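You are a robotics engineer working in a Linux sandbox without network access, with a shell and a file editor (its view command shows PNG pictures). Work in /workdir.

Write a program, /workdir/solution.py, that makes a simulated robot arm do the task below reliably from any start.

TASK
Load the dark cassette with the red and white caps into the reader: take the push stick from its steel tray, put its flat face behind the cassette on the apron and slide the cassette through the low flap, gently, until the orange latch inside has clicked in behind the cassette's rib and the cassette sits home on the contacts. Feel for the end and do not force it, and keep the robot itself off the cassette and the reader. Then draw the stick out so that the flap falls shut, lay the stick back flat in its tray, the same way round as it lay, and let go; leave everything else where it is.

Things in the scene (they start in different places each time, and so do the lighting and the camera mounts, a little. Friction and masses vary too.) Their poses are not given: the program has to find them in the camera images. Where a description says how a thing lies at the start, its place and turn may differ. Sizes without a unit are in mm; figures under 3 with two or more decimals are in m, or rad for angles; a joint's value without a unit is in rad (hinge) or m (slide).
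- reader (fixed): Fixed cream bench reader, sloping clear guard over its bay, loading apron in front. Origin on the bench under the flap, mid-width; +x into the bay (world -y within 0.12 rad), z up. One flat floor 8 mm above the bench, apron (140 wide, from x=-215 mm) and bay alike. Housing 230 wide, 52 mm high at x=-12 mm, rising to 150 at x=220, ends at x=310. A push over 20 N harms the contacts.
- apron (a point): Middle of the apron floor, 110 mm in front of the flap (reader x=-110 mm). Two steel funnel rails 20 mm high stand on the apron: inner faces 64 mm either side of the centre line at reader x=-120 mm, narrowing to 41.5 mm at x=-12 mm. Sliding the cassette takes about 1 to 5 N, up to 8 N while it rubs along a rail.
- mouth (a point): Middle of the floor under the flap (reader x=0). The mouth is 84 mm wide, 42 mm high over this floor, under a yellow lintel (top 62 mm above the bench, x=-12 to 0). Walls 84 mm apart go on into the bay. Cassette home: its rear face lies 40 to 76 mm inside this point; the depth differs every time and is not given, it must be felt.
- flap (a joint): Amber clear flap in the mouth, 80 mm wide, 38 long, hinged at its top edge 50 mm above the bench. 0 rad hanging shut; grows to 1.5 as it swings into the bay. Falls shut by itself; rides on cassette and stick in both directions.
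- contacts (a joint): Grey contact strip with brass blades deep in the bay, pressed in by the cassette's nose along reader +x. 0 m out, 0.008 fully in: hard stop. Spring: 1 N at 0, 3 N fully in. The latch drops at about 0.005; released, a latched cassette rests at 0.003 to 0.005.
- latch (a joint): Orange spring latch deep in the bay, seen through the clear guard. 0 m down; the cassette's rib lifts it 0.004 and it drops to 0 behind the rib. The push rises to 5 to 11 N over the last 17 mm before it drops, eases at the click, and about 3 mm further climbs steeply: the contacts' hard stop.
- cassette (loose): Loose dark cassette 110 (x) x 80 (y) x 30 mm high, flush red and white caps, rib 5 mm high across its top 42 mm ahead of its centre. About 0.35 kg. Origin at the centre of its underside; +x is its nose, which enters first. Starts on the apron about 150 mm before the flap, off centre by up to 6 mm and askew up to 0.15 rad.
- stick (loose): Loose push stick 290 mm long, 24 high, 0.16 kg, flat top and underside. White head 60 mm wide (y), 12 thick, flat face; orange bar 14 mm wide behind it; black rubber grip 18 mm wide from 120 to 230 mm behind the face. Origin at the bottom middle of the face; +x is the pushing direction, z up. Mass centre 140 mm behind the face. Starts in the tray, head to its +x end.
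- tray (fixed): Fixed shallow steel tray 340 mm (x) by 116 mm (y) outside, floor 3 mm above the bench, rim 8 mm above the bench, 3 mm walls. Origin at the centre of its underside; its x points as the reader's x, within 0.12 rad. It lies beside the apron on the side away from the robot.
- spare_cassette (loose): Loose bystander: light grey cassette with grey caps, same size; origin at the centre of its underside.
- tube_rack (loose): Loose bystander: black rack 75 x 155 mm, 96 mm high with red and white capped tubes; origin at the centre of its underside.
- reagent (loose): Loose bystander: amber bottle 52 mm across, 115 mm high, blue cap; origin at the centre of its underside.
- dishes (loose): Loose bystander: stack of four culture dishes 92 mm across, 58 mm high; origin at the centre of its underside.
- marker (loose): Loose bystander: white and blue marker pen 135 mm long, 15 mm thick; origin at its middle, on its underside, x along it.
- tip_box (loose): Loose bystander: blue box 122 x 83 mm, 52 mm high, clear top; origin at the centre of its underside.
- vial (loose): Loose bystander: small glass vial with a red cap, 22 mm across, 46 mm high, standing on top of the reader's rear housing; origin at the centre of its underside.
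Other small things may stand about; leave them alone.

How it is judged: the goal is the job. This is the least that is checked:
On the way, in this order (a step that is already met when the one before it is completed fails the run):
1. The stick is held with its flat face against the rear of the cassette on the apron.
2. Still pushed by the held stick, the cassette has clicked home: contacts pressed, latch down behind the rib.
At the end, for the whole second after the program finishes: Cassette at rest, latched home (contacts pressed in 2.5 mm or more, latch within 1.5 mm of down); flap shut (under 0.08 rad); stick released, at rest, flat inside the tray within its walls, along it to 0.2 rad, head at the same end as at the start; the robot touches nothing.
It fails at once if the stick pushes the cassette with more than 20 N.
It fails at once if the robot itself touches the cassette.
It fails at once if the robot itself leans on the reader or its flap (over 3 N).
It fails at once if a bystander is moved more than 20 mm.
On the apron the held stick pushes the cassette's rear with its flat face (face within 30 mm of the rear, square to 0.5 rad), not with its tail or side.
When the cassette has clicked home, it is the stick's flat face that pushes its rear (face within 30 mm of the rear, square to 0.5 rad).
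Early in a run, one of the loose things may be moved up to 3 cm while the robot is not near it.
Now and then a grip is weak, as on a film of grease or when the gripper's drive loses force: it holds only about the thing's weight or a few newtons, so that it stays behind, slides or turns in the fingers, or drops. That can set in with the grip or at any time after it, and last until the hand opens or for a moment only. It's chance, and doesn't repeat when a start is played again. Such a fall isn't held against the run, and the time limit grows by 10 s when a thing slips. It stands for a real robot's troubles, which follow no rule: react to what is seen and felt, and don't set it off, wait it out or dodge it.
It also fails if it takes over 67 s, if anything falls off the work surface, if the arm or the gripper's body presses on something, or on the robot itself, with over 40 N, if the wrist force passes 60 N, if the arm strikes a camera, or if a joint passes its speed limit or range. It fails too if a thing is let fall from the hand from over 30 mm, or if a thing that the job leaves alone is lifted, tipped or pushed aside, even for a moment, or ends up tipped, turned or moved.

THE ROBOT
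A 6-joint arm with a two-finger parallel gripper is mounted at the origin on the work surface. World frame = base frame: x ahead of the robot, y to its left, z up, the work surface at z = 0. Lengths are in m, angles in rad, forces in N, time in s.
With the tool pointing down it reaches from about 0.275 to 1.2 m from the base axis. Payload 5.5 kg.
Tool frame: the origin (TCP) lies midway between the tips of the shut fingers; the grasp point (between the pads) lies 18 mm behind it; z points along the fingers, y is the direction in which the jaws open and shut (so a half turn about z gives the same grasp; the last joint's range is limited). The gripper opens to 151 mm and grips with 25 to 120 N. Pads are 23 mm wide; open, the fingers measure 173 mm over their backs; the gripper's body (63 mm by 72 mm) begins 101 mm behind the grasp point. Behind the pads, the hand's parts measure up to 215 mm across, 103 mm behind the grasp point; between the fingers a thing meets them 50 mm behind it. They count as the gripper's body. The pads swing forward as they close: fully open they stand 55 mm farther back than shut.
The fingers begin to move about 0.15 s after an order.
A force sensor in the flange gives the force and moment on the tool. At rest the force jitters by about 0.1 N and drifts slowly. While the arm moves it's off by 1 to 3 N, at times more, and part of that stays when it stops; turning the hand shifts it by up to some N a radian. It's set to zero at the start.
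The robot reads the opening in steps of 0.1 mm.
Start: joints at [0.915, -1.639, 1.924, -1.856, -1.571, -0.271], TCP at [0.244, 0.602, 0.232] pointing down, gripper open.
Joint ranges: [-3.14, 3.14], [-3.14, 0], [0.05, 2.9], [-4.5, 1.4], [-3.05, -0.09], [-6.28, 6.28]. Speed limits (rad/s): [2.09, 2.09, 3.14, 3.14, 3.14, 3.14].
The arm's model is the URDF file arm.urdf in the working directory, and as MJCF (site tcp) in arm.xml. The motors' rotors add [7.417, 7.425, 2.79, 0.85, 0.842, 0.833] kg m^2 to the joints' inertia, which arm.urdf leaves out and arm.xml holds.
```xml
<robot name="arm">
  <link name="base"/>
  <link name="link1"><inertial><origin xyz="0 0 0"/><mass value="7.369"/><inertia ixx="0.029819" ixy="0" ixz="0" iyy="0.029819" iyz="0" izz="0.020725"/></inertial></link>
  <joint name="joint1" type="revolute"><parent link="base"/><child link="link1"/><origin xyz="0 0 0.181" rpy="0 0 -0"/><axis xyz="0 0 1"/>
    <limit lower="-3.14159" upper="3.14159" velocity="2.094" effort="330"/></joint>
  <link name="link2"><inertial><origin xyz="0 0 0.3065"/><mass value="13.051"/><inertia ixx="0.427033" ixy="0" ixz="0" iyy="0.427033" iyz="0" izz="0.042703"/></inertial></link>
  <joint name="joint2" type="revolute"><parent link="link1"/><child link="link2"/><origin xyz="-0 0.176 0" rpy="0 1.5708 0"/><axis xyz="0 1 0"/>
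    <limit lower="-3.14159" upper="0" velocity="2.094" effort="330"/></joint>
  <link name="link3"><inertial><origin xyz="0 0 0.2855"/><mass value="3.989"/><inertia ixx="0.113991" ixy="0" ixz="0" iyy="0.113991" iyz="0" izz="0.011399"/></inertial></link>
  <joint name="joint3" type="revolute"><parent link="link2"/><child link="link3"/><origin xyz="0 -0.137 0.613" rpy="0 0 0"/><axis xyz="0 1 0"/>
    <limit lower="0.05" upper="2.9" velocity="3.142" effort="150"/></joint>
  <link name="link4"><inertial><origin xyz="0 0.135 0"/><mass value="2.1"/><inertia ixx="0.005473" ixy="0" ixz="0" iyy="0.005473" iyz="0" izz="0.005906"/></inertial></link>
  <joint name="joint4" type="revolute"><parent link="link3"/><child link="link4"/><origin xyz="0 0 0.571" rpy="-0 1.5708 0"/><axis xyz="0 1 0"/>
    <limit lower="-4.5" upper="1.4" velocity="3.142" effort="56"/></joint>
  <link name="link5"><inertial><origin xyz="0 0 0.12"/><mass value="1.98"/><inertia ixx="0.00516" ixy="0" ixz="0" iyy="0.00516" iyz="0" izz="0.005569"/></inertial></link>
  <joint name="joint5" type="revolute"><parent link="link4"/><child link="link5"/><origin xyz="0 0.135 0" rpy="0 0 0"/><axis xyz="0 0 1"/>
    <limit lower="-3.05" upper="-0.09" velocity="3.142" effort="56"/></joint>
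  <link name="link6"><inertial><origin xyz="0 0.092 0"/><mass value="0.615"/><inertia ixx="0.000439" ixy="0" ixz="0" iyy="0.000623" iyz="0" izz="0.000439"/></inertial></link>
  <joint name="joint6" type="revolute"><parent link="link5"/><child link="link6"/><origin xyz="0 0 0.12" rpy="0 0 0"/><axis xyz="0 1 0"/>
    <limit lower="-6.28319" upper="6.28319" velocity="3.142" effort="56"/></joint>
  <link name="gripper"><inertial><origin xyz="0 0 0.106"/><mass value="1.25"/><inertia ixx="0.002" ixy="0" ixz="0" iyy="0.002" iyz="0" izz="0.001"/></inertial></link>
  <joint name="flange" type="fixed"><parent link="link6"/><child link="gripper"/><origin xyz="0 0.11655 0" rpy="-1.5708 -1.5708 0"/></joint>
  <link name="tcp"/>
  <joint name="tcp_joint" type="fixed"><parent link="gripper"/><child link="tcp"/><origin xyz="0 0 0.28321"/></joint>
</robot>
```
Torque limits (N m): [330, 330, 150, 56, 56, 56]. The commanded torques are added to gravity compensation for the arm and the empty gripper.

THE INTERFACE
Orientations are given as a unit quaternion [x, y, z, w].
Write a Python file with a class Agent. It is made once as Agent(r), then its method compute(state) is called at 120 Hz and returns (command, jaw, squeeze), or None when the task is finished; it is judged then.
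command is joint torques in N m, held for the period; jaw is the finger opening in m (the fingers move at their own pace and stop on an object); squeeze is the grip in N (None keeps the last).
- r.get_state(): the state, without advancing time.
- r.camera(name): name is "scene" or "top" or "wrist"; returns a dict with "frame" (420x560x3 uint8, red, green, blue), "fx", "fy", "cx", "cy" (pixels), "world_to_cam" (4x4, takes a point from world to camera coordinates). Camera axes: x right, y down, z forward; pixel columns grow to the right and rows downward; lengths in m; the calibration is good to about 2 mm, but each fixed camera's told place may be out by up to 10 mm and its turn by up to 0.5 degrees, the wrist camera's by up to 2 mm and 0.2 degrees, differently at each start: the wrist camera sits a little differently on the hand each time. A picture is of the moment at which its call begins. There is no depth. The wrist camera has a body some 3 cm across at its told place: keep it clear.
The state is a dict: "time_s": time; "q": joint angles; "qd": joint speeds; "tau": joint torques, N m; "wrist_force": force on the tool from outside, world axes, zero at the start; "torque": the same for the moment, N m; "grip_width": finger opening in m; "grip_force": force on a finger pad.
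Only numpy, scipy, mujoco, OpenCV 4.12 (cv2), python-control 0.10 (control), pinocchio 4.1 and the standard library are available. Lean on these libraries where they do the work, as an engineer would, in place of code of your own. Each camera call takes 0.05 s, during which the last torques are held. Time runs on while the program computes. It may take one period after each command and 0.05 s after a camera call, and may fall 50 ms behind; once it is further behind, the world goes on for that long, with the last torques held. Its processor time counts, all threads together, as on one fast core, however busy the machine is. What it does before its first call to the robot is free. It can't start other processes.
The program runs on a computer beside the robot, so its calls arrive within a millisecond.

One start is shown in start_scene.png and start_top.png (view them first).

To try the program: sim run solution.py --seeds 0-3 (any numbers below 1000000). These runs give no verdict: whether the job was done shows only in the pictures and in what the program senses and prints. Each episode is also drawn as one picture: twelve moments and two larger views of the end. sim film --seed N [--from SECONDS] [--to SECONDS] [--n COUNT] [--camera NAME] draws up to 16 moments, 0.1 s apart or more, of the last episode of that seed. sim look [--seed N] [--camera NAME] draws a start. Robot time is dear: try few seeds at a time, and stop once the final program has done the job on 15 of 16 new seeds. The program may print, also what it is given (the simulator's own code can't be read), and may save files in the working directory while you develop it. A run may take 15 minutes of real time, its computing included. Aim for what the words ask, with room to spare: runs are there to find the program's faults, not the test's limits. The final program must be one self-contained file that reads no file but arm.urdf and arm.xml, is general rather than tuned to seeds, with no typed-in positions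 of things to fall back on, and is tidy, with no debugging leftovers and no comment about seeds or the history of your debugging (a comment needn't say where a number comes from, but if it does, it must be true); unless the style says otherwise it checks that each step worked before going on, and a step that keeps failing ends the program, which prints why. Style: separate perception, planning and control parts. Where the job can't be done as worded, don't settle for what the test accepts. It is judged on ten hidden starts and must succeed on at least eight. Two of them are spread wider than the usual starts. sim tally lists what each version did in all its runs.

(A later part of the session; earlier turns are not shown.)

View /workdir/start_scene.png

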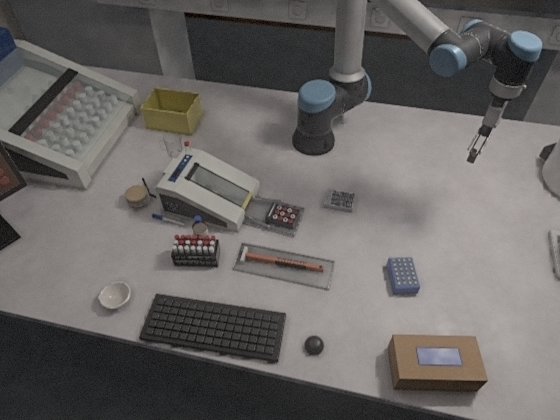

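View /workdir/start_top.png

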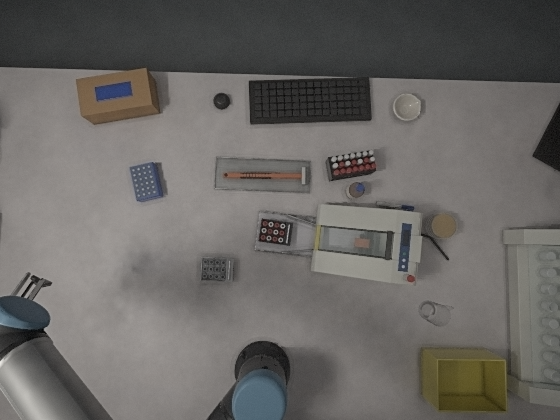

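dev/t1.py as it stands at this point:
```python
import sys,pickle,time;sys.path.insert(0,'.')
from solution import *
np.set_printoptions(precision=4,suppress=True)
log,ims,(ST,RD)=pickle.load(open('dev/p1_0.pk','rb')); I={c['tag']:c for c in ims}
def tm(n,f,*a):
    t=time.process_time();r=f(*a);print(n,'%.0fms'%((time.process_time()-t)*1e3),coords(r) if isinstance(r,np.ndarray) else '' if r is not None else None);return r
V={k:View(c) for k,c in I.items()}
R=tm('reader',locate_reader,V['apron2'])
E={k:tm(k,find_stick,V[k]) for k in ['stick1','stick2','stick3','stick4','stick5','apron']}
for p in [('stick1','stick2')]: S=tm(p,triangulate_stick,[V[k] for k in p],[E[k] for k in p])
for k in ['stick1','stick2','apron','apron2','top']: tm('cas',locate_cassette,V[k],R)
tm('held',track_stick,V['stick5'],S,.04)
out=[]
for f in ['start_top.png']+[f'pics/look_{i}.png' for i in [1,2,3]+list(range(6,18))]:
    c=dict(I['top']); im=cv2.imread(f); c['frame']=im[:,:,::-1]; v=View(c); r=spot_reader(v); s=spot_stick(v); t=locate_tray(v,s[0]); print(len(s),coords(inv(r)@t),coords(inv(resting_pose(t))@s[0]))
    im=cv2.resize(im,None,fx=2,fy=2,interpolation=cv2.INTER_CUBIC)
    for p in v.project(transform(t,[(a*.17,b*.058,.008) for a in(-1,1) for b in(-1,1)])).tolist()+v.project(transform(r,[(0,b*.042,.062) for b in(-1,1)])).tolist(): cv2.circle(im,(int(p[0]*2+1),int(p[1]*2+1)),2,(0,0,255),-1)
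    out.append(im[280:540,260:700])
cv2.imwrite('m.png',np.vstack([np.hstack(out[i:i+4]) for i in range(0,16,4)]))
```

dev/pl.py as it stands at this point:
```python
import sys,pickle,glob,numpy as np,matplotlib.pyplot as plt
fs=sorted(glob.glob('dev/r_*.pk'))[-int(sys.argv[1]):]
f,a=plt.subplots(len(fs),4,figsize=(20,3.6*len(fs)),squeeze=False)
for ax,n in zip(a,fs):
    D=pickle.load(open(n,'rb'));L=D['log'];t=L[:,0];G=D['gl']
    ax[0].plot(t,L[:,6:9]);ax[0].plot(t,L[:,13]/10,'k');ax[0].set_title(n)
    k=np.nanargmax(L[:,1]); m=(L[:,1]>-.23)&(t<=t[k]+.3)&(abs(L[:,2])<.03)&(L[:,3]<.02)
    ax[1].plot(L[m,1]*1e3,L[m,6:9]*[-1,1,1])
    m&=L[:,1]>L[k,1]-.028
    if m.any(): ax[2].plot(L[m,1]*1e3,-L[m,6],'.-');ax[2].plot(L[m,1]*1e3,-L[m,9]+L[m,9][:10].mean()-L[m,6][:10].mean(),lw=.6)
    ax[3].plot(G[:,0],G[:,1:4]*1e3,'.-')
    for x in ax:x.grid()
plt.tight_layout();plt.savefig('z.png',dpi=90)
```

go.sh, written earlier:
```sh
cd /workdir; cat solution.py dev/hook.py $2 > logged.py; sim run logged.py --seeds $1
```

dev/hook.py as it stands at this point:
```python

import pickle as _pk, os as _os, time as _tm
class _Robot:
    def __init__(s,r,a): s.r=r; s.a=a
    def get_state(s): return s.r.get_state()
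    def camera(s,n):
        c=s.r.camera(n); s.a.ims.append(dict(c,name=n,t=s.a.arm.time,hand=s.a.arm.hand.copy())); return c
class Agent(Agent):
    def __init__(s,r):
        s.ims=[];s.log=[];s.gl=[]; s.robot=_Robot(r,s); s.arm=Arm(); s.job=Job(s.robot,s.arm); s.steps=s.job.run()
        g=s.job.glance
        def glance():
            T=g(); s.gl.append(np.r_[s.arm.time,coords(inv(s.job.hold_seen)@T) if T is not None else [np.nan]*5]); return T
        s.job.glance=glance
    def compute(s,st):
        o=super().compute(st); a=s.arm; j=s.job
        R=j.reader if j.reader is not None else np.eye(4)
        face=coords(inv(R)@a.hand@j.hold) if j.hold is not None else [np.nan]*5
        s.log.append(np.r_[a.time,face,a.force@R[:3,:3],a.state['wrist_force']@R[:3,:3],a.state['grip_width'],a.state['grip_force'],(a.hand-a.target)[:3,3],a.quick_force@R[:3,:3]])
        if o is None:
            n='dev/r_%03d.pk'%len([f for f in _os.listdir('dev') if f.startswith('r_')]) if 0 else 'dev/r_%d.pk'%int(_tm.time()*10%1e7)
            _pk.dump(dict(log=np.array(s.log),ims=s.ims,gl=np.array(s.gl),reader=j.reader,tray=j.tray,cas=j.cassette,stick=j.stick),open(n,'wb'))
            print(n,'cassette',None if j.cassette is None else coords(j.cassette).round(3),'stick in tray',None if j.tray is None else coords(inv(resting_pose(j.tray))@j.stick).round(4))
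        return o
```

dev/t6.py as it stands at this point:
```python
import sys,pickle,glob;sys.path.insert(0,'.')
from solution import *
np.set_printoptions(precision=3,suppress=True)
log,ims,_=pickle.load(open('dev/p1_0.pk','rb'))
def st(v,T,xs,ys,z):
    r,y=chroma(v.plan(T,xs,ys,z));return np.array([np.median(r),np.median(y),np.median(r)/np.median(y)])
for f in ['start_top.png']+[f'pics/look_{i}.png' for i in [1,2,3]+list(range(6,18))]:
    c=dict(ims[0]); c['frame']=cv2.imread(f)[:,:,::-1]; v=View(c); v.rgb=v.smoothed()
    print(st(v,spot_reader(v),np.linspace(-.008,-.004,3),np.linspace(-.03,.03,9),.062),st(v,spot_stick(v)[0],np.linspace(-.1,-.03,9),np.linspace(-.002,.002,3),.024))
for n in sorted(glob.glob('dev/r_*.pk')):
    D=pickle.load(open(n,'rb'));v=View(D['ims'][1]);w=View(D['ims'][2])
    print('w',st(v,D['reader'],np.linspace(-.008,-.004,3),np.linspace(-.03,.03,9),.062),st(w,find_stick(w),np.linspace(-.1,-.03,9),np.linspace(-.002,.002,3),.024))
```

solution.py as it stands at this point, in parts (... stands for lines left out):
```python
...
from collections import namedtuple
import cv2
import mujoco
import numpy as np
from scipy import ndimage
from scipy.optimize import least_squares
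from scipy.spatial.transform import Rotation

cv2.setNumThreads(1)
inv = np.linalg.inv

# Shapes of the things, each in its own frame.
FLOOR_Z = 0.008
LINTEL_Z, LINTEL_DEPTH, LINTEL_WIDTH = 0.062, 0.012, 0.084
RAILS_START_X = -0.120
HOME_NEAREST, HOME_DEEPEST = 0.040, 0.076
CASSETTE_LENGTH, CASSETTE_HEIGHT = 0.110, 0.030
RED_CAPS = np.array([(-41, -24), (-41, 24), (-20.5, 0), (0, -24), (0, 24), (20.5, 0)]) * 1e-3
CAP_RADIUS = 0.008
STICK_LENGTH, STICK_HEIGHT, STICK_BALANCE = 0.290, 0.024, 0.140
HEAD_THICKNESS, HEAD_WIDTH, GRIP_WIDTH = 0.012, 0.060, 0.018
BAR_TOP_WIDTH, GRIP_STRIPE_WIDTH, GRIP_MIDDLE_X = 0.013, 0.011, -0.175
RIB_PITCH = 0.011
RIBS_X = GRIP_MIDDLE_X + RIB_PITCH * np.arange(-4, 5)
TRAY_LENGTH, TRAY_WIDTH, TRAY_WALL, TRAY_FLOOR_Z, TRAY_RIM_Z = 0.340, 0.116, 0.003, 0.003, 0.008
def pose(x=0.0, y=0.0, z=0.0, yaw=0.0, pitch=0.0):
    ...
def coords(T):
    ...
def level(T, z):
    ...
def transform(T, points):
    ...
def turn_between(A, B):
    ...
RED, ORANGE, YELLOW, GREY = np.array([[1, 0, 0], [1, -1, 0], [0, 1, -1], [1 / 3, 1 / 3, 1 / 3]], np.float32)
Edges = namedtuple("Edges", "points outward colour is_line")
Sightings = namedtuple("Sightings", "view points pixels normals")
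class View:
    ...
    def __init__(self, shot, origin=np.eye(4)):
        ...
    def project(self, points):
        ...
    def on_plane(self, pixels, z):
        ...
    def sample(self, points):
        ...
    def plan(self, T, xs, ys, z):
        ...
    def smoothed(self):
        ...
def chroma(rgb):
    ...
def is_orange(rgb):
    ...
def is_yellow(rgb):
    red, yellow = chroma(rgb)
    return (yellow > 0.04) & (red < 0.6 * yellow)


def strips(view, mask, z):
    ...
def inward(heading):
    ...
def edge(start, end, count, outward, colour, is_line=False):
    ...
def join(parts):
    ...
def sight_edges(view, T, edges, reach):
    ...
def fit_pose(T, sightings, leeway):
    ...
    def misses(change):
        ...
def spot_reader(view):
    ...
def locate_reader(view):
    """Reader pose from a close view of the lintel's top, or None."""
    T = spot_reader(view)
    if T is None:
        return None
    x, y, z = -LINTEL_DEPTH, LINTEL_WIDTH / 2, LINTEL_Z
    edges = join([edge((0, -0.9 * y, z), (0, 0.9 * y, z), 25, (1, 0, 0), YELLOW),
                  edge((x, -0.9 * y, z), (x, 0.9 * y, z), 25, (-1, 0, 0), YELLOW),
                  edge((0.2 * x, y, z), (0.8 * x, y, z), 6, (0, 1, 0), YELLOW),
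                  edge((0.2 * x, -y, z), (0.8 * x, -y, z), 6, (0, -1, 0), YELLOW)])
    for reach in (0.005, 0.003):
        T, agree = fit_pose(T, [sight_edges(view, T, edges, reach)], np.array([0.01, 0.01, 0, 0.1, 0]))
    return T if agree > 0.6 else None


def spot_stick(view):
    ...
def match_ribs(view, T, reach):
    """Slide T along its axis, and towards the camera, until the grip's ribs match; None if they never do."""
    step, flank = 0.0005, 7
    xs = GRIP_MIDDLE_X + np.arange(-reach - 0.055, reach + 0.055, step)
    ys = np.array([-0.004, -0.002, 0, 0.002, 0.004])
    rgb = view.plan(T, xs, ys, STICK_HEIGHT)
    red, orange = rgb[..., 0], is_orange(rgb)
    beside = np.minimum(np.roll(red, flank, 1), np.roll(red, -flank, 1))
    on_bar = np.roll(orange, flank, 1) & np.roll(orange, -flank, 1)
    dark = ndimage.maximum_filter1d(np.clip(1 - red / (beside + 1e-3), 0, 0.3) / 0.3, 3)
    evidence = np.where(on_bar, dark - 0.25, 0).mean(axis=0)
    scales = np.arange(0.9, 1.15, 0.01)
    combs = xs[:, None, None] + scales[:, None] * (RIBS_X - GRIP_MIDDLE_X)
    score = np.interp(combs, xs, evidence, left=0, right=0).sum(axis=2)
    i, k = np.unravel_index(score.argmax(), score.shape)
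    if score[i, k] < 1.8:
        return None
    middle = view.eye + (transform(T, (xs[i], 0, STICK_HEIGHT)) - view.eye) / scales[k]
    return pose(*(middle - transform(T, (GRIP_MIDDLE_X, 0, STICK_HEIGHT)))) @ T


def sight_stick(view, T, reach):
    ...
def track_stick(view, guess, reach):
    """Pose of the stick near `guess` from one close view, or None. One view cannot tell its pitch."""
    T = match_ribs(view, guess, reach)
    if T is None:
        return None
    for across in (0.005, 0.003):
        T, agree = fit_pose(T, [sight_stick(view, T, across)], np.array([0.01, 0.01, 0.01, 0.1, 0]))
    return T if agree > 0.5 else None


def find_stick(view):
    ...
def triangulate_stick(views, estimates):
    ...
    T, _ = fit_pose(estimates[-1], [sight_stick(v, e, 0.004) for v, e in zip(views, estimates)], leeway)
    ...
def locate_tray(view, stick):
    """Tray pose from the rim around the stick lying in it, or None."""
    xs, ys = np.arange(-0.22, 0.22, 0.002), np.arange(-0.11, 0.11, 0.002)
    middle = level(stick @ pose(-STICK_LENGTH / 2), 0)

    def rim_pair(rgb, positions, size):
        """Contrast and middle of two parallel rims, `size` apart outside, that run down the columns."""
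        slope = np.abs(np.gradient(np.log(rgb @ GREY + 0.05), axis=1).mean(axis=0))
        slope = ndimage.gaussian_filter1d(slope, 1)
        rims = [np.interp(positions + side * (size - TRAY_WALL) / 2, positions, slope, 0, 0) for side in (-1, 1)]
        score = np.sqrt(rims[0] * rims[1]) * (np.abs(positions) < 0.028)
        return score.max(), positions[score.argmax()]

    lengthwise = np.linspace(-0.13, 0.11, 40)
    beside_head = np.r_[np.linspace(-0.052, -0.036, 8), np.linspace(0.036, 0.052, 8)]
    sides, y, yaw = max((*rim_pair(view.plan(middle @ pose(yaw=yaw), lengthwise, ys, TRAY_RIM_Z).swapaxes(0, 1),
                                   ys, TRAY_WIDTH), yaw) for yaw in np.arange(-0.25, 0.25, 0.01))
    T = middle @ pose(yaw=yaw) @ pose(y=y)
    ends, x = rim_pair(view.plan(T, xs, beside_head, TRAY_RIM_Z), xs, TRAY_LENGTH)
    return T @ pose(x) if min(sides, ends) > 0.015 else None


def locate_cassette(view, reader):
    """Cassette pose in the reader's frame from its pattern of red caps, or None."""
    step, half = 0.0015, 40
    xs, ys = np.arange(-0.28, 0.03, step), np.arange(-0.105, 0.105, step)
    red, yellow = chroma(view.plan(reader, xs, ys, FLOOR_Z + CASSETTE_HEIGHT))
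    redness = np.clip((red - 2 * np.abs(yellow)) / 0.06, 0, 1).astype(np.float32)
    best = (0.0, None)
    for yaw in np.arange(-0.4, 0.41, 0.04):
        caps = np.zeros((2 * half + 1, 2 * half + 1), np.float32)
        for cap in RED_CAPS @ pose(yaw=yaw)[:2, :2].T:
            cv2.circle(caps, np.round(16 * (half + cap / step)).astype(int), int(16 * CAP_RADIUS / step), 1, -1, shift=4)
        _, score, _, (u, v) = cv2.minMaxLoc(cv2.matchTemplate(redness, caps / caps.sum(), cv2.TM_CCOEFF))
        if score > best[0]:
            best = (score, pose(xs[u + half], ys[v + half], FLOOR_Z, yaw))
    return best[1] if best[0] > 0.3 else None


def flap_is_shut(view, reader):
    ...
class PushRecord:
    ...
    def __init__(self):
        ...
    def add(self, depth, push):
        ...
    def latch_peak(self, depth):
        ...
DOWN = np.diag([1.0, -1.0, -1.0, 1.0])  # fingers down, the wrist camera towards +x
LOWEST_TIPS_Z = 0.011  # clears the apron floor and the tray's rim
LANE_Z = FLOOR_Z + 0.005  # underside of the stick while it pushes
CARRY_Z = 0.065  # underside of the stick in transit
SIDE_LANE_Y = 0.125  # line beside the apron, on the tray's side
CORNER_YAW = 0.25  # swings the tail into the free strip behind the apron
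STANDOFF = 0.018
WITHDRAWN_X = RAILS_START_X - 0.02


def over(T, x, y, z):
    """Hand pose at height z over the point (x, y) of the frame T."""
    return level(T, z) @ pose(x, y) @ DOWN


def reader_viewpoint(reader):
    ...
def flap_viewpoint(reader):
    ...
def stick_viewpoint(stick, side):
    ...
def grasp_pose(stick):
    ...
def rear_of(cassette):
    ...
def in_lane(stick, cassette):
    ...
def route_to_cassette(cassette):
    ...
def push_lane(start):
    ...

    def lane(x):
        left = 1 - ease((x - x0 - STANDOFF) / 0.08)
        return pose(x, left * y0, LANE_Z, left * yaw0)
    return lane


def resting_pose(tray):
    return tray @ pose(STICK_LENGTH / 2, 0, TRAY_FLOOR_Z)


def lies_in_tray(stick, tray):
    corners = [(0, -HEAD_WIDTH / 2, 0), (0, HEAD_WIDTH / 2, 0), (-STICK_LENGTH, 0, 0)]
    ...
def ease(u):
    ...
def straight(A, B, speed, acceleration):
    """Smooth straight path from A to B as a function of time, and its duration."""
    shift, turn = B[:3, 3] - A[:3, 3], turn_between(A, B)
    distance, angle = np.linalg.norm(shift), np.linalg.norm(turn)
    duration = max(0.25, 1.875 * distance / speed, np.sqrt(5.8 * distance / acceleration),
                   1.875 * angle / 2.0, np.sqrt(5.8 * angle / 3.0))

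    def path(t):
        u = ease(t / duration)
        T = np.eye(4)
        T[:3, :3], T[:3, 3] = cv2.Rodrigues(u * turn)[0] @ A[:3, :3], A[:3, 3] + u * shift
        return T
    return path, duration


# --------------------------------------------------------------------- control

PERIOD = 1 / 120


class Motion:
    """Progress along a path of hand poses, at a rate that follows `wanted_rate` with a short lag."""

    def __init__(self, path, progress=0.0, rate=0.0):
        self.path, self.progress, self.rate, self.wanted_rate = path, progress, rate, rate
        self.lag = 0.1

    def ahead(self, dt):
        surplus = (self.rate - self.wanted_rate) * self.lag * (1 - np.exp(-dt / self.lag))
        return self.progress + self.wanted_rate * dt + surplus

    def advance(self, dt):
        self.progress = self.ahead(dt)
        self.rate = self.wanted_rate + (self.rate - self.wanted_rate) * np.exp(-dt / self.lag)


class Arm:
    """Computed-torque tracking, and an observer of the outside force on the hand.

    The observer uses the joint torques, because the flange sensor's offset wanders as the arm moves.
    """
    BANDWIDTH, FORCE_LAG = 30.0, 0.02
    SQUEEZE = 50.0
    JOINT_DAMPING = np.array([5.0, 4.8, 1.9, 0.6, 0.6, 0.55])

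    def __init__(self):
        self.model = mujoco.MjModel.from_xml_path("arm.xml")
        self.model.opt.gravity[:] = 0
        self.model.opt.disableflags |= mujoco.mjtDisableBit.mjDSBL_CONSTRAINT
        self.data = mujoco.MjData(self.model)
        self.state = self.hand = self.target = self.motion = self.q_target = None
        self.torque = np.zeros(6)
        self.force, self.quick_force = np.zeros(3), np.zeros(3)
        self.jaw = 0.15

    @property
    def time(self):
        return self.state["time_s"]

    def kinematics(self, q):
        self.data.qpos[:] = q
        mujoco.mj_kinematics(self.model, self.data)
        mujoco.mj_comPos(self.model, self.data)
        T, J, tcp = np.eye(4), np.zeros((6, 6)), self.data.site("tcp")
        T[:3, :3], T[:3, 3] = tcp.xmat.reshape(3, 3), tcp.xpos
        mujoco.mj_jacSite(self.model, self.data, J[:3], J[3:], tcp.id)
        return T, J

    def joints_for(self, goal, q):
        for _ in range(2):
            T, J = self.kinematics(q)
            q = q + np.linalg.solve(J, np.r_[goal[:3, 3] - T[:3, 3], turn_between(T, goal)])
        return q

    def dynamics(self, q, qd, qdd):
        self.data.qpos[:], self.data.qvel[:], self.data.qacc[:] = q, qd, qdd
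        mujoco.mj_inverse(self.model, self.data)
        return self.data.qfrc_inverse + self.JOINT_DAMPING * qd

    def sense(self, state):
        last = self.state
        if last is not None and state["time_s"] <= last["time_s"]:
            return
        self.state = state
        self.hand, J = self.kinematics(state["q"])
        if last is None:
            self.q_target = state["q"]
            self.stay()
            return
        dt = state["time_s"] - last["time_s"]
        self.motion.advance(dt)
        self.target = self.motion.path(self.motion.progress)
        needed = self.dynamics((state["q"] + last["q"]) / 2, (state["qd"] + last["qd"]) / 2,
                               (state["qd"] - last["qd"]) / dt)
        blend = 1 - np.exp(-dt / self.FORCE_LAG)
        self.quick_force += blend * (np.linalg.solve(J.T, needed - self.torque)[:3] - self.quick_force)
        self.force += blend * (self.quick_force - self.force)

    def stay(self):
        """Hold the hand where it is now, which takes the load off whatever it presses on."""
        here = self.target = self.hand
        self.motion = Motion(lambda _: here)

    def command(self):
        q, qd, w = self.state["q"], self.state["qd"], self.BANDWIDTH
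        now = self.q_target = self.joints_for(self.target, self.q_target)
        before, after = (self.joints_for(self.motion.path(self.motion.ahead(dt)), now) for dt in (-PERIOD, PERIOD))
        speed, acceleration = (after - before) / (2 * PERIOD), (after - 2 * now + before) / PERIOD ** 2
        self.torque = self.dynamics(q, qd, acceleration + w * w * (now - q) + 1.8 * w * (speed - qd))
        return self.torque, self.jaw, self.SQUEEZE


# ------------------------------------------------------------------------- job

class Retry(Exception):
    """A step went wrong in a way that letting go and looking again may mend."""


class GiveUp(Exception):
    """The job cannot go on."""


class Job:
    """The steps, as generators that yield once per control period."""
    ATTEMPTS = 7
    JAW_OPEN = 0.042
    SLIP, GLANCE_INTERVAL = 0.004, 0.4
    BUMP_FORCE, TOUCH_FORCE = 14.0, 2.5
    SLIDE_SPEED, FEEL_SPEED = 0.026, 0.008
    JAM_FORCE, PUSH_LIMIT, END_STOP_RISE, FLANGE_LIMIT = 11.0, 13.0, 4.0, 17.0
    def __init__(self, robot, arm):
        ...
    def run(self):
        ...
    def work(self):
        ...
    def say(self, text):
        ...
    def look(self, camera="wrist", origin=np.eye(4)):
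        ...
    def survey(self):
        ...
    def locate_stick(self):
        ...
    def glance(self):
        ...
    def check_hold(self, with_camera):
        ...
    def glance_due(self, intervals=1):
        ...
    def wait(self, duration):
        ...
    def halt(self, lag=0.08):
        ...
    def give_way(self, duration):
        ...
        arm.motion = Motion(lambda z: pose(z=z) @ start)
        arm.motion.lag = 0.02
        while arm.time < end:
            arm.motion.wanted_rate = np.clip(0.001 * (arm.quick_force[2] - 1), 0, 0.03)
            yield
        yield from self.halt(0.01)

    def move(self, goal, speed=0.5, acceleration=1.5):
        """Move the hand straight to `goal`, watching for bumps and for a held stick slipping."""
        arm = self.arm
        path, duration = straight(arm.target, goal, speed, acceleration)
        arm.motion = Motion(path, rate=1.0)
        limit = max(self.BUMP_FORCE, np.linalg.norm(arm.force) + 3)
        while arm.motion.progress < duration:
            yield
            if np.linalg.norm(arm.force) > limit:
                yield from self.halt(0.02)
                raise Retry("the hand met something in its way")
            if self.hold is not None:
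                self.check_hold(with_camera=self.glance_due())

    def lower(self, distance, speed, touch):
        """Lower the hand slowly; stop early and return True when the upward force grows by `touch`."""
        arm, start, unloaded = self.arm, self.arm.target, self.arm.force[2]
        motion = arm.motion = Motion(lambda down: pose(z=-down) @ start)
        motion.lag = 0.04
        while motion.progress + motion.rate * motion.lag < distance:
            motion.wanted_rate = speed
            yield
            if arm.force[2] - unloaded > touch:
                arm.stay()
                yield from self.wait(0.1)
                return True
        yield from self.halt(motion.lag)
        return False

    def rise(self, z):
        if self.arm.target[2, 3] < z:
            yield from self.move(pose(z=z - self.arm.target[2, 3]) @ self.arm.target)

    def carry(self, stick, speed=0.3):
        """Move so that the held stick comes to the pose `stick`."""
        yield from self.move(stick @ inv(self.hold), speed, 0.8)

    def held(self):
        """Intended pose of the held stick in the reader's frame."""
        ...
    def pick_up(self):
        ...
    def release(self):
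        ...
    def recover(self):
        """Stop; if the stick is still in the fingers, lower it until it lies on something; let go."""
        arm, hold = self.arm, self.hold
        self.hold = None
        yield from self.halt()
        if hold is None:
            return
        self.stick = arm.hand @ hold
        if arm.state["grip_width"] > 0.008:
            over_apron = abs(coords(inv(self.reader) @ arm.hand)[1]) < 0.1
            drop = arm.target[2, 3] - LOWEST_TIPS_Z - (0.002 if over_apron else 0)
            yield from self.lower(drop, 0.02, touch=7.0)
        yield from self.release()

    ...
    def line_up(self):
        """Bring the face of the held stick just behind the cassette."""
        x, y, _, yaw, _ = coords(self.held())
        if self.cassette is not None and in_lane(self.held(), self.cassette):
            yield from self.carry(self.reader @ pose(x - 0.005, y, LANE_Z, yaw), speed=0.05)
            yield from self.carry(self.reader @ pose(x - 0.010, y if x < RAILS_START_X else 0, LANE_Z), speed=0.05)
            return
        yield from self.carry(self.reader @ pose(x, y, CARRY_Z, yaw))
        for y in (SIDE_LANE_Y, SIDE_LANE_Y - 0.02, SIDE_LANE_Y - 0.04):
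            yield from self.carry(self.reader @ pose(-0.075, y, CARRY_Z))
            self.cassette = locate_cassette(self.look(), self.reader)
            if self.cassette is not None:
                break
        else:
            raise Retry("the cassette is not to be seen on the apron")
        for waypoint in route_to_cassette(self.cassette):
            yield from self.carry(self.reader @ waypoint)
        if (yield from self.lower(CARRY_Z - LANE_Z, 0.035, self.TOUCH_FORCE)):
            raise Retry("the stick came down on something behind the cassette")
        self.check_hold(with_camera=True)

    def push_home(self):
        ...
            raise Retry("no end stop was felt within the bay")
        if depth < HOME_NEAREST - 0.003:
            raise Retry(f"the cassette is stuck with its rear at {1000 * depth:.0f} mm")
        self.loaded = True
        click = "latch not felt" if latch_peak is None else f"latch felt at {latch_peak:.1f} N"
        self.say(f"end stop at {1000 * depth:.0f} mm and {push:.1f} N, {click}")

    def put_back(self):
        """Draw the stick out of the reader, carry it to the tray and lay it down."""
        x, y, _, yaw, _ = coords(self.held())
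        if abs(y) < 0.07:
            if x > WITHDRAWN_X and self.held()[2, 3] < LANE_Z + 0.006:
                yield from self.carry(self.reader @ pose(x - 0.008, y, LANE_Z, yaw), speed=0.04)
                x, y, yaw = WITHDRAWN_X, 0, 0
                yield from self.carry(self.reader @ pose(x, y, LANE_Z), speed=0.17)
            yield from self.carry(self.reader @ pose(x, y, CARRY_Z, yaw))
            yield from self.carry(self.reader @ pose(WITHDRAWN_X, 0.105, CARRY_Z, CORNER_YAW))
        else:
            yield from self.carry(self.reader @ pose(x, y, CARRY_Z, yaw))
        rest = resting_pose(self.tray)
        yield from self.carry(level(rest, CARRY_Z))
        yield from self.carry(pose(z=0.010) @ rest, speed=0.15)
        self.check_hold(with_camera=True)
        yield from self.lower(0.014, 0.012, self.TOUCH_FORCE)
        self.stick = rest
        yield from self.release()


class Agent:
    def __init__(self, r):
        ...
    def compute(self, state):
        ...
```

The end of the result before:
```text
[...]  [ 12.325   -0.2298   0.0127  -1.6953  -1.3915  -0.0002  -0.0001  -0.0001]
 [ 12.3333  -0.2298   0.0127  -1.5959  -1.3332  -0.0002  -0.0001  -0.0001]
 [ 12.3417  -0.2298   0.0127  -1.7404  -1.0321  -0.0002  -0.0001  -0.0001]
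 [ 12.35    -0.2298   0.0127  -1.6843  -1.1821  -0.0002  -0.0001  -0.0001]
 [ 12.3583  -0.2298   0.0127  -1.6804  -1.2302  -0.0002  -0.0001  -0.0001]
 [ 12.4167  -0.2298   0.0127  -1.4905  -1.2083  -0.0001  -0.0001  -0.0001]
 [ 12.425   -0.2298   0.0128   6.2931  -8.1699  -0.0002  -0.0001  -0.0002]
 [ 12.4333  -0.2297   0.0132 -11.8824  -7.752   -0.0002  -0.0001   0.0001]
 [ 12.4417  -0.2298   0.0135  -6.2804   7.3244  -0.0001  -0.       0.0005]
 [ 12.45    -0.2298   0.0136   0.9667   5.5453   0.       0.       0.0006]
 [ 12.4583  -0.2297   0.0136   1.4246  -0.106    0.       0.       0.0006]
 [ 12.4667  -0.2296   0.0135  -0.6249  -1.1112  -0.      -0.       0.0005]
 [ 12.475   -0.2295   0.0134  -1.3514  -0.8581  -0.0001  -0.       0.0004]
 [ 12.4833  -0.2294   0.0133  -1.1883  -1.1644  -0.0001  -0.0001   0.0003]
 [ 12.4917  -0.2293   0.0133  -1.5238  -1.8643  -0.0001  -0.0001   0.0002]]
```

```bash
cd /workdir; rm dev/r_*.pk; python3 - <<'E'
s=open('solution.py').read()
def rep(a,b):
    global s
    assert s.count(a)==1,a
    s=s.replace(a,b)
def between(a,b,new):
    global s
    i=s.index(a); j=s.index(b,i); s=s[:i]+new+s[j:]
rep('''        self.target = self.motion.path(self.motion.progress)
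''','')
rep("self.state = self.hand = self.target = self.motion = self.q_target = None","self.state = self.hand = self.motion = self.q_target = None")
rep('''    def kinematics(self, q):''','''    @property
    def target(self):
        return self.motion.path(self.motion.progress)

    def kinematics(self, q):''')
rep("here = self.target = self.hand","here = self.hand")
rep("(yellow > 0.04) & (red < 0.6 * yellow)","(yellow > 0.038) & (red < 0.75 * yellow)")
rep("ATTEMPTS = 7","ATTEMPTS = 9")
rep("BUMP_FORCE, TOUCH_FORCE = 14.0, 2.5","BUMP_FORCE, SNAG_FORCE, TOUCH_FORCE = 14.0, 6.0, 2.5")
rep("def move(self, goal, speed=0.5, acceleration=1.5):","def move(self, goal, speed=0.5, acceleration=1.5, bump=BUMP_FORCE):")
rep("limit = max(self.BUMP_FORCE, np.linalg.norm(arm.force) + 3)","limit = max(bump, np.linalg.norm(arm.force) + 3)")
rep("def carry(self, stick, speed=0.3):","def carry(self, stick, speed=0.3, bump=BUMP_FORCE):")
rep("speed, 0.8)","speed, 0.8, bump)")
rep("self.arm, self.arm.target, self.arm.force[2]","self.arm, self.arm.target, min(self.arm.force[2], 0)")
rep("WITHDRAWN_X = RAILS_START_X - 0.02\n","WITHDRAWN_X = RAILS_START_X - 0.02\nFLAP_TIP_CROSSING = (0.040, 0.054)  # face depths at which the head passes under the flap's tip\n")
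rep('''def resting_pose(tray):''','''def route_out(stick):
    """(stick pose in the reader's frame, speed) pairs that draw it out, slowly where the flap could snag."""
    x, y, _, yaw, _ = coords(stick)
    near, far = FLAP_TIP_CROSSING
    route = [(pose(min(x - 0.002, far), y, LANE_Z, yaw), 0.06)]
    if x > near:
        route.append((pose(near - 0.002, y, LANE_Z, yaw), 0.025))
    return route + [(pose(WITHDRAWN_X, 0, LANE_Z), 0.17)]


def resting_pose(tray):''')
between("    def put_back(self):","        rest = resting_pose(self.tray)",'''    def put_back(self):
        """Draw the stick out of the reader, carry it to the tray and lay it down."""
        x, y, z, _, _ = coords(self.held())
        on_apron = abs(y) < APRON_WIDTH / 2
        if on_apron and x > WITHDRAWN_X and z < LANE_Z + 0.006:
            for waypoint, speed in route_out(self.held()):
                yield from self.carry(self.reader @ waypoint, speed, bump=self.SNAG_FORCE)
        yield from self.carry(self.reader @ level(self.held(), CARRY_Z))
        if on_apron:
            yield from self.carry(self.reader @ pose(WITHDRAWN_X, SIDE_LANE_Y - 0.02, CARRY_Z, CORNER_YAW))
''')
rep("FLOOR_Z = 0.008\nLINTEL","FLOOR_Z, APRON_WIDTH = 0.008, 0.140\nLINTEL")
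rep("abs(coords(inv(self.reader) @ arm.hand)[1]) < 0.1","abs(coords(inv(self.reader) @ arm.hand)[1]) < APRON_WIDTH / 2 + 0.03")
rep("self.carry(self.reader @ pose(x, y, CARRY_Z, yaw))","self.carry(self.reader @ level(self.held(), CARRY_Z))")
open('solution.py','w').write(s)
h=open('dev/hook.py').read()
h=h.replace("ims=s.ims,","ims=[dict(c,frame=cv2.imencode('.jpg',c['frame'],[1,95])[1]) for c in s.ims],")
open('dev/hook.py','w').write(h)
E
python3 dev/t1.py | tail -16 | cut -c1-100; sh dev/go.sh 20-23; python3 dev/pl.py 4
```

View /workdir/z.png

```text
1 [-0.2217  0.2002  0.      0.0892 -0.    ] [ 0.006   0.0009  0.      0.02   -0.    ]
1 [-0.2304  0.1987  0.     -0.009  -0.    ] [-0.01   -0.0009  0.     -0.02   -0.    ]
1 [-0.2275  0.1981  0.      0.0266 -0.    ] [ 0.0179  0.0017  0.     -0.03   -0.    ]
2 [-0.2243  0.1982  0.      0.1259 -0.    ] [-0.0001 -0.0043  0.     -0.03   -0.    ]
1 [-0.2174  0.2025  0.     -0.0496 -0.    ] [ 0.012   0.0089  0.      0.02   -0.    ]
1 [-0.2233  0.2091  0.      0.0863 -0.    ] [-0.0043 -0.0027  0.     -0.06   -0.    ]
1 [-0.2499  0.2069  0.      0.0731 -0.    ] [-0.014  -0.0074  0.     -0.01   -0.    ]
1 [-0.2312  0.1915  0.     -0.0146 -0.    ] [ 0.0097  0.0107  0.      0.06   -0.    ]
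1 [-0.2479  0.1897  0.     -0.0159 -0.    ] [-0.      0.0054  0.      0.01   -0.    ]
1 [-0.2462  0.2047  0.      0.0703 -0.    ] [-0.002  -0.0006  0.      0.01   -0.    ]
1 [-0.2169  0.2031  0.      0.1037 -0.    ] [-0.0061  0.0038  0.      0.04   -0.    ]
1 [-0.2065  0.1944  0.      0.0674 -0.    ] [ 0.004  -0.0026  0.      0.01   -0.    ]
1 [-0.2432  0.1994  0.     -0.0395 -0.    ] [-0.0001  0.0057  0.     -0.03   -0.    ]
1 [-0.2442  0.1927  0.     -0.0028 -0.    ] [ 0.002 -0.01   0.    -0.    -0.   ]
1 [-0.2096  0.2053  0.      0.0076 -0.    ] [ 0.0019  0.0078  0.      0.04   -0.    ]
1 [-0.2239  0.201   0.      0.1133 -0.    ] [ 0.0039 -0.0102  0.      0.04   -0.    ]
seed 20: ran (38.97 s, 0.06 s of it while the program computed)
  peaks (forces smoothed over 0.04 s; joint_speed as a share of its limit): {'wrist_N': 9.74, 'joint_speed': 0.61}
  printed:
     26.5 s  end stop at 58 mm and 7.9 N, latch felt at 3.9 N
     37.6 s  done: cassette home, flap shut, stick back in its tray
    dev/r_2228642.pk cassette [-0.146  0.     0.008 -0.08   0.   ] stick in tray [ 0.      0.0002  0.0011  0.     -0.0015]
seed 21: ran (46.19 s, 0.07 s of it while the program computed)
  peaks (forces smoothed over 0.04 s; joint_speed as a share of its limit): {'wrist_N': 10.7, 'joint_speed': 0.41}
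  printed:
      7.7 s  the fingers have lost the stick's grip; starting afresh from where the stick lies
     33.5 s  end stop at 65 mm and 7.8 N, latch felt at 3.6 N
     44.8 s  done: cassette home, flap shut, stick back in its tray
    dev/r_2228773.pk cassette [-0.142  0.005  0.008  0.08   0.   ] stick in tray [ 0.0002 -0.0003  0.002   0.0014 -0.0078]
seed 22: ran (39.86 s, 0.07 s of it while the program computed)
  peaks (forces smoothed over 0.04 s; joint_speed as a share of its limit): {'wrist_N': 11.04, 'joint_speed': 0.52}
  printed:
     27.2 s  end stop at 60 mm and 8.2 N, latch felt at 3.8 N
     38.5 s  done: cassette home, flap shut, stick back in its tray
    dev/r_2228658.pk cassette [-0.158  0.002  0.008 -0.12   0.   ] stick in tray [ 0.0001 -0.0002  0.0003  0.0019 -0.0055]
seed 23: ran (46.58 s, 0.06 s of it while the program computed)
  peaks (forces smoothed over 0.04 s; joint_speed as a share of its limit): {'wrist_N': 11.12, 'joint_speed': 0.54}
  printed:
      7.9 s  the fingers have lost the stick's grip; starting afresh from where the stick lies
     34.0 s  end stop at 66 mm and 7.5 N, latch felt at 3.5 N
     45.2 s  done: cassette home, flap shut, stick back in its tray
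    dev/r_2228854.pk cassette [-0.146  0.     0.008 -0.     0.   ] stick in tray [ 0.     -0.0007  0.0025 -0.0003 -0.004 ]
seed 20 drawn, picture: /workdir/pics/film_17_20.png
seed 21 drawn, picture: /workdir/pics/film_17_21.png
seed 22 drawn, picture: /workdir/pics/film_17_22.png
seed 23 drawn, picture: /workdir/pics/film_17_23.png
4 run
```

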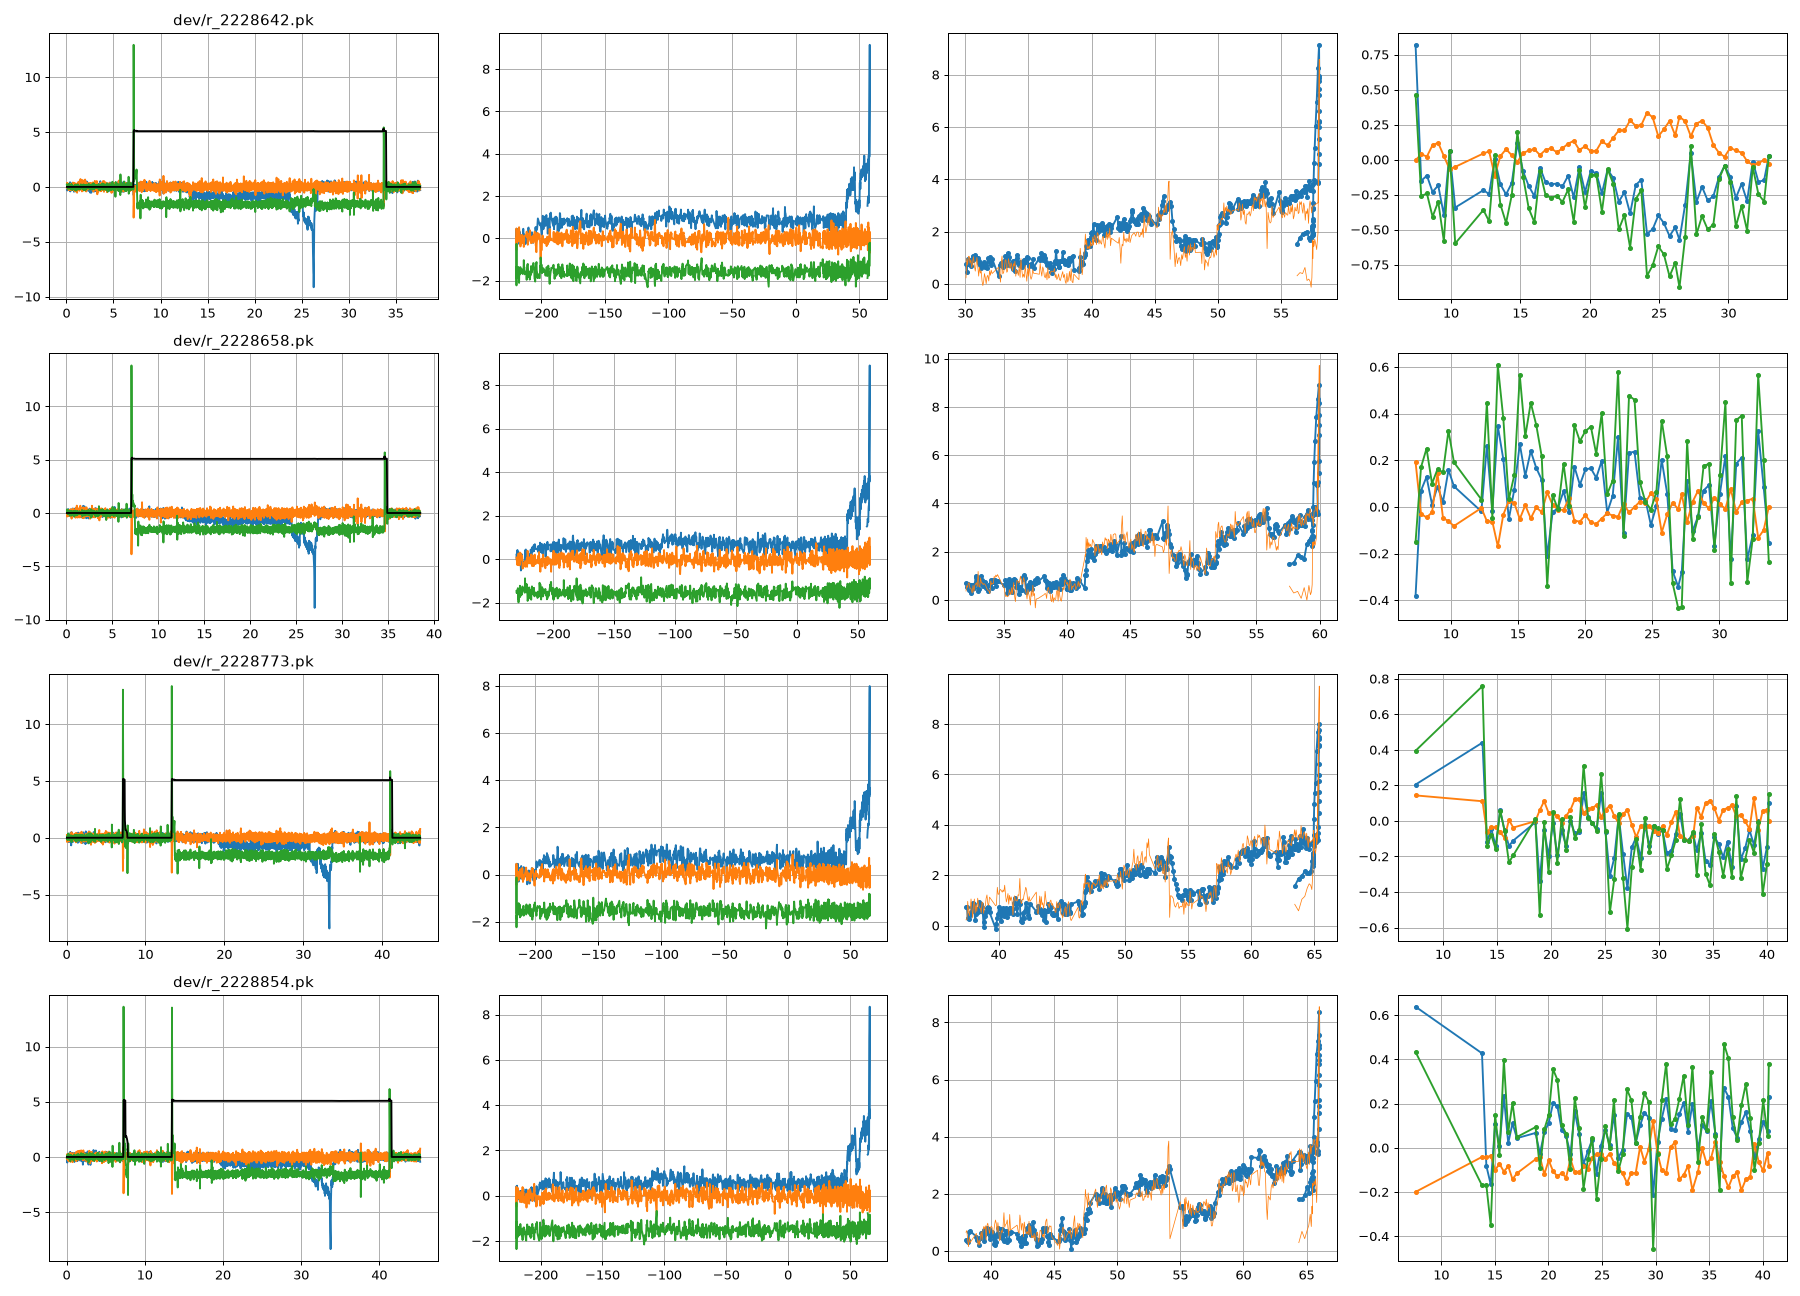

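```bash
cd /workdir; python3 - <<'E'
import sys,pickle,glob,cv2,numpy as np
src=open('solution.py').read().replace("    return T @ pose(x) if min","    print('tray %.3f %.3f'%(sides,ends),end='; ')\n    return T @ pose(x) if min").replace("    return best[1] if best[0]","    print('cas %.2f'%best[0],end='; ')\n    return best[1] if best[0]").replace("    if score[i, k] < 1.8","    SC.append(score[i,k])\n    if score[i, k] < 1.8").replace("    return T if agree","    AG.append(agree)\n    return T if agree")
SC=[];AG=[];exec(src)
log,ims,_=pickle.load(open('dev/p1_0.pk','rb'))
for f in ['start_top.png']+[f'pics/look_{i}.png' for i in [1,2,3]+list(range(6,18))]:
    c=dict(ims[0]); c['frame']=cv2.imread(f)[:,:,::-1]; v=View(c); locate_tray(v,spot_stick(v)[0])
print()
H=inv(pose(-.14,0,.0085)@DOWN)
for n in sorted(glob.glob('dev/r_*.pk')):
    D=pickle.load(open(n,'rb')); I=[dict(c,frame=cv2.imdecode(c['frame'],1)) for c in D['ims']]
    SC.clear();AG.clear();locate_reader(View(I[1]));V=[View(I[2]),View(I[3])];triangulate_stick(V,[find_stick(v) for v in V]);print(np.round(SC,1),np.round(AG,2));SC.clear();AG.clear()
    for c in I:
        if np.abs(D['gl'][:,0]-c['t']-.05).min()<.02: track_stick(View(c,c['hand']),H,.04)
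        h=coords(inv(D['reader'])@c['hand'])
        if abs(h[1]-.125)<.0005 and abs(h[0]+.215)<.001: locate_cassette(View(c),D['reader'])
    print('held',len(SC),min(SC),min(AG))
E
cat > dev/c.py <<'E'
def push_lane(start):
    x0,y0,_,yaw0,_=coords(start)
    def lane(x):
        if x0>-.18: return pose(x,0,LANE_Z)
        k=ease((x-x0)/.02)*(1-ease((x-x0-.055)/.05)); return pose(x,y0*(1-ease((x-x0)/.05))+.016*ease((x-x0)/.05)*(1-ease((x-x0-.055)/.08)),LANE_Z,.2*k)
    return lane
E
cat dev/inj.py - > dev/a.py <<'E'
HIDE=False
PLAN=[(lambda c,j:c[2]>.06 and c[1]<.115 and not j.loaded,.3)]
E
sh dev/go.sh 24 dev/c.py; sh dev/go.sh 7 dev/a.py;  python3 dev/pl.py 2
```

View /workdir/z.png

```text
tray 0.059 0.040; tray 0.088 0.121; tray 0.120 0.070; tray 0.087 0.071; tray 0.067 0.106; tray 0.084 0.101; tray 0.050 0.062; tray 0.062 0.083; tray 0.075 0.060; tray 0.076 0.067; tray 0.062 0.074; tray 0.046 0.103; tray 0.087 0.043; tray 0.086 0.060; tray 0.100 0.043; tray 0.092 0.028; 
[6.6 6.8] [0.98 0.95 1.   0.97]
cas 0.76; held 60 5.066246509551993 0.8833333333333333
[6.2 6.8] [0.98 0.94 1.   0.95]
cas 0.76; held 62 5.37539628148078 0.8873239436619719
[5.8 6.8] [0.98 0.97 0.99 0.98]
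cas 0.76; held 64 4.833447411656369 0.873015873015873
[6.6 6.8] [0.9  0.92 1.   0.97]
cas 0.77; held 65 5.308574676513651 0.875
seed 24: ran (63.86 s)
  peaks (forces smoothed over 0.04 s; joint_speed as a share of its limit): {'wrist_N': 12.59, 'joint_speed': 0.39}
  printed:
      7.4 s  the stick is not between the fingers as planned; starting afresh from where the stick lies
     13.7 s  the stick is not between the fingers as planned; starting afresh from where the stick lies
     19.9 s  the stick is not between the fingers as planned; starting afresh from where the stick lies
     27.4 s  the stick has slipped in the fingers by inf mm; starting afresh from where the stick lies
     36.5 s  the stick is not between the fingers as planned; starting afresh from where the stick lies
     42.7 s  the stick is not between the fingers as planned; starting afresh from where the stick lies
     48.9 s  the stick is not between the fingers as planned; starting afresh from where the stick lies
     55.0 s  the stick is not between the fingers as planned; starting afresh from where the stick lies
     61.2 s  the stick is not between the fingers as planned; starting afresh from where the stick lies
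     62.2 s  giving up: still not done after 9 attempts
    dev/r_2230247.pk cassette None stick in tray [-0.0307 -0.0501  0.0044 -0.0187 -0.0021]
seed 24 drawn, picture: /workdir/pics/film_18_24.png
1 run
seed 7: ran (53.43 s, 0.07 s of it while the program computed)
  peaks (forces smoothed over 0.04 s; joint_speed as a share of its limit): {'wrist_N': 13.67, 'joint_speed': 0.51}
  printed:
    9.3 inject [-0.112  0.115  0.065  0.065  0.   ]
      9.5 s  the fingers have lost the stick's grip; starting afresh from where the stick lies
     34.3 s  end stop at 54 mm and 8.7 N, latch felt at 4.2 N
     35.1 s  the hand met something in its way; starting afresh from where the stick lies
     52.1 s  done: cassette home, flap shut, stick back in its tray
    dev/r_2230920.pk cassette [-0.145  0.     0.008 -0.08   0.   ] stick in tray [ 0.      0.0003  0.0009  0.0009 -0.0022]
seed 7 drawn, picture: /workdir/pics/film_19_7.png
1 run
```

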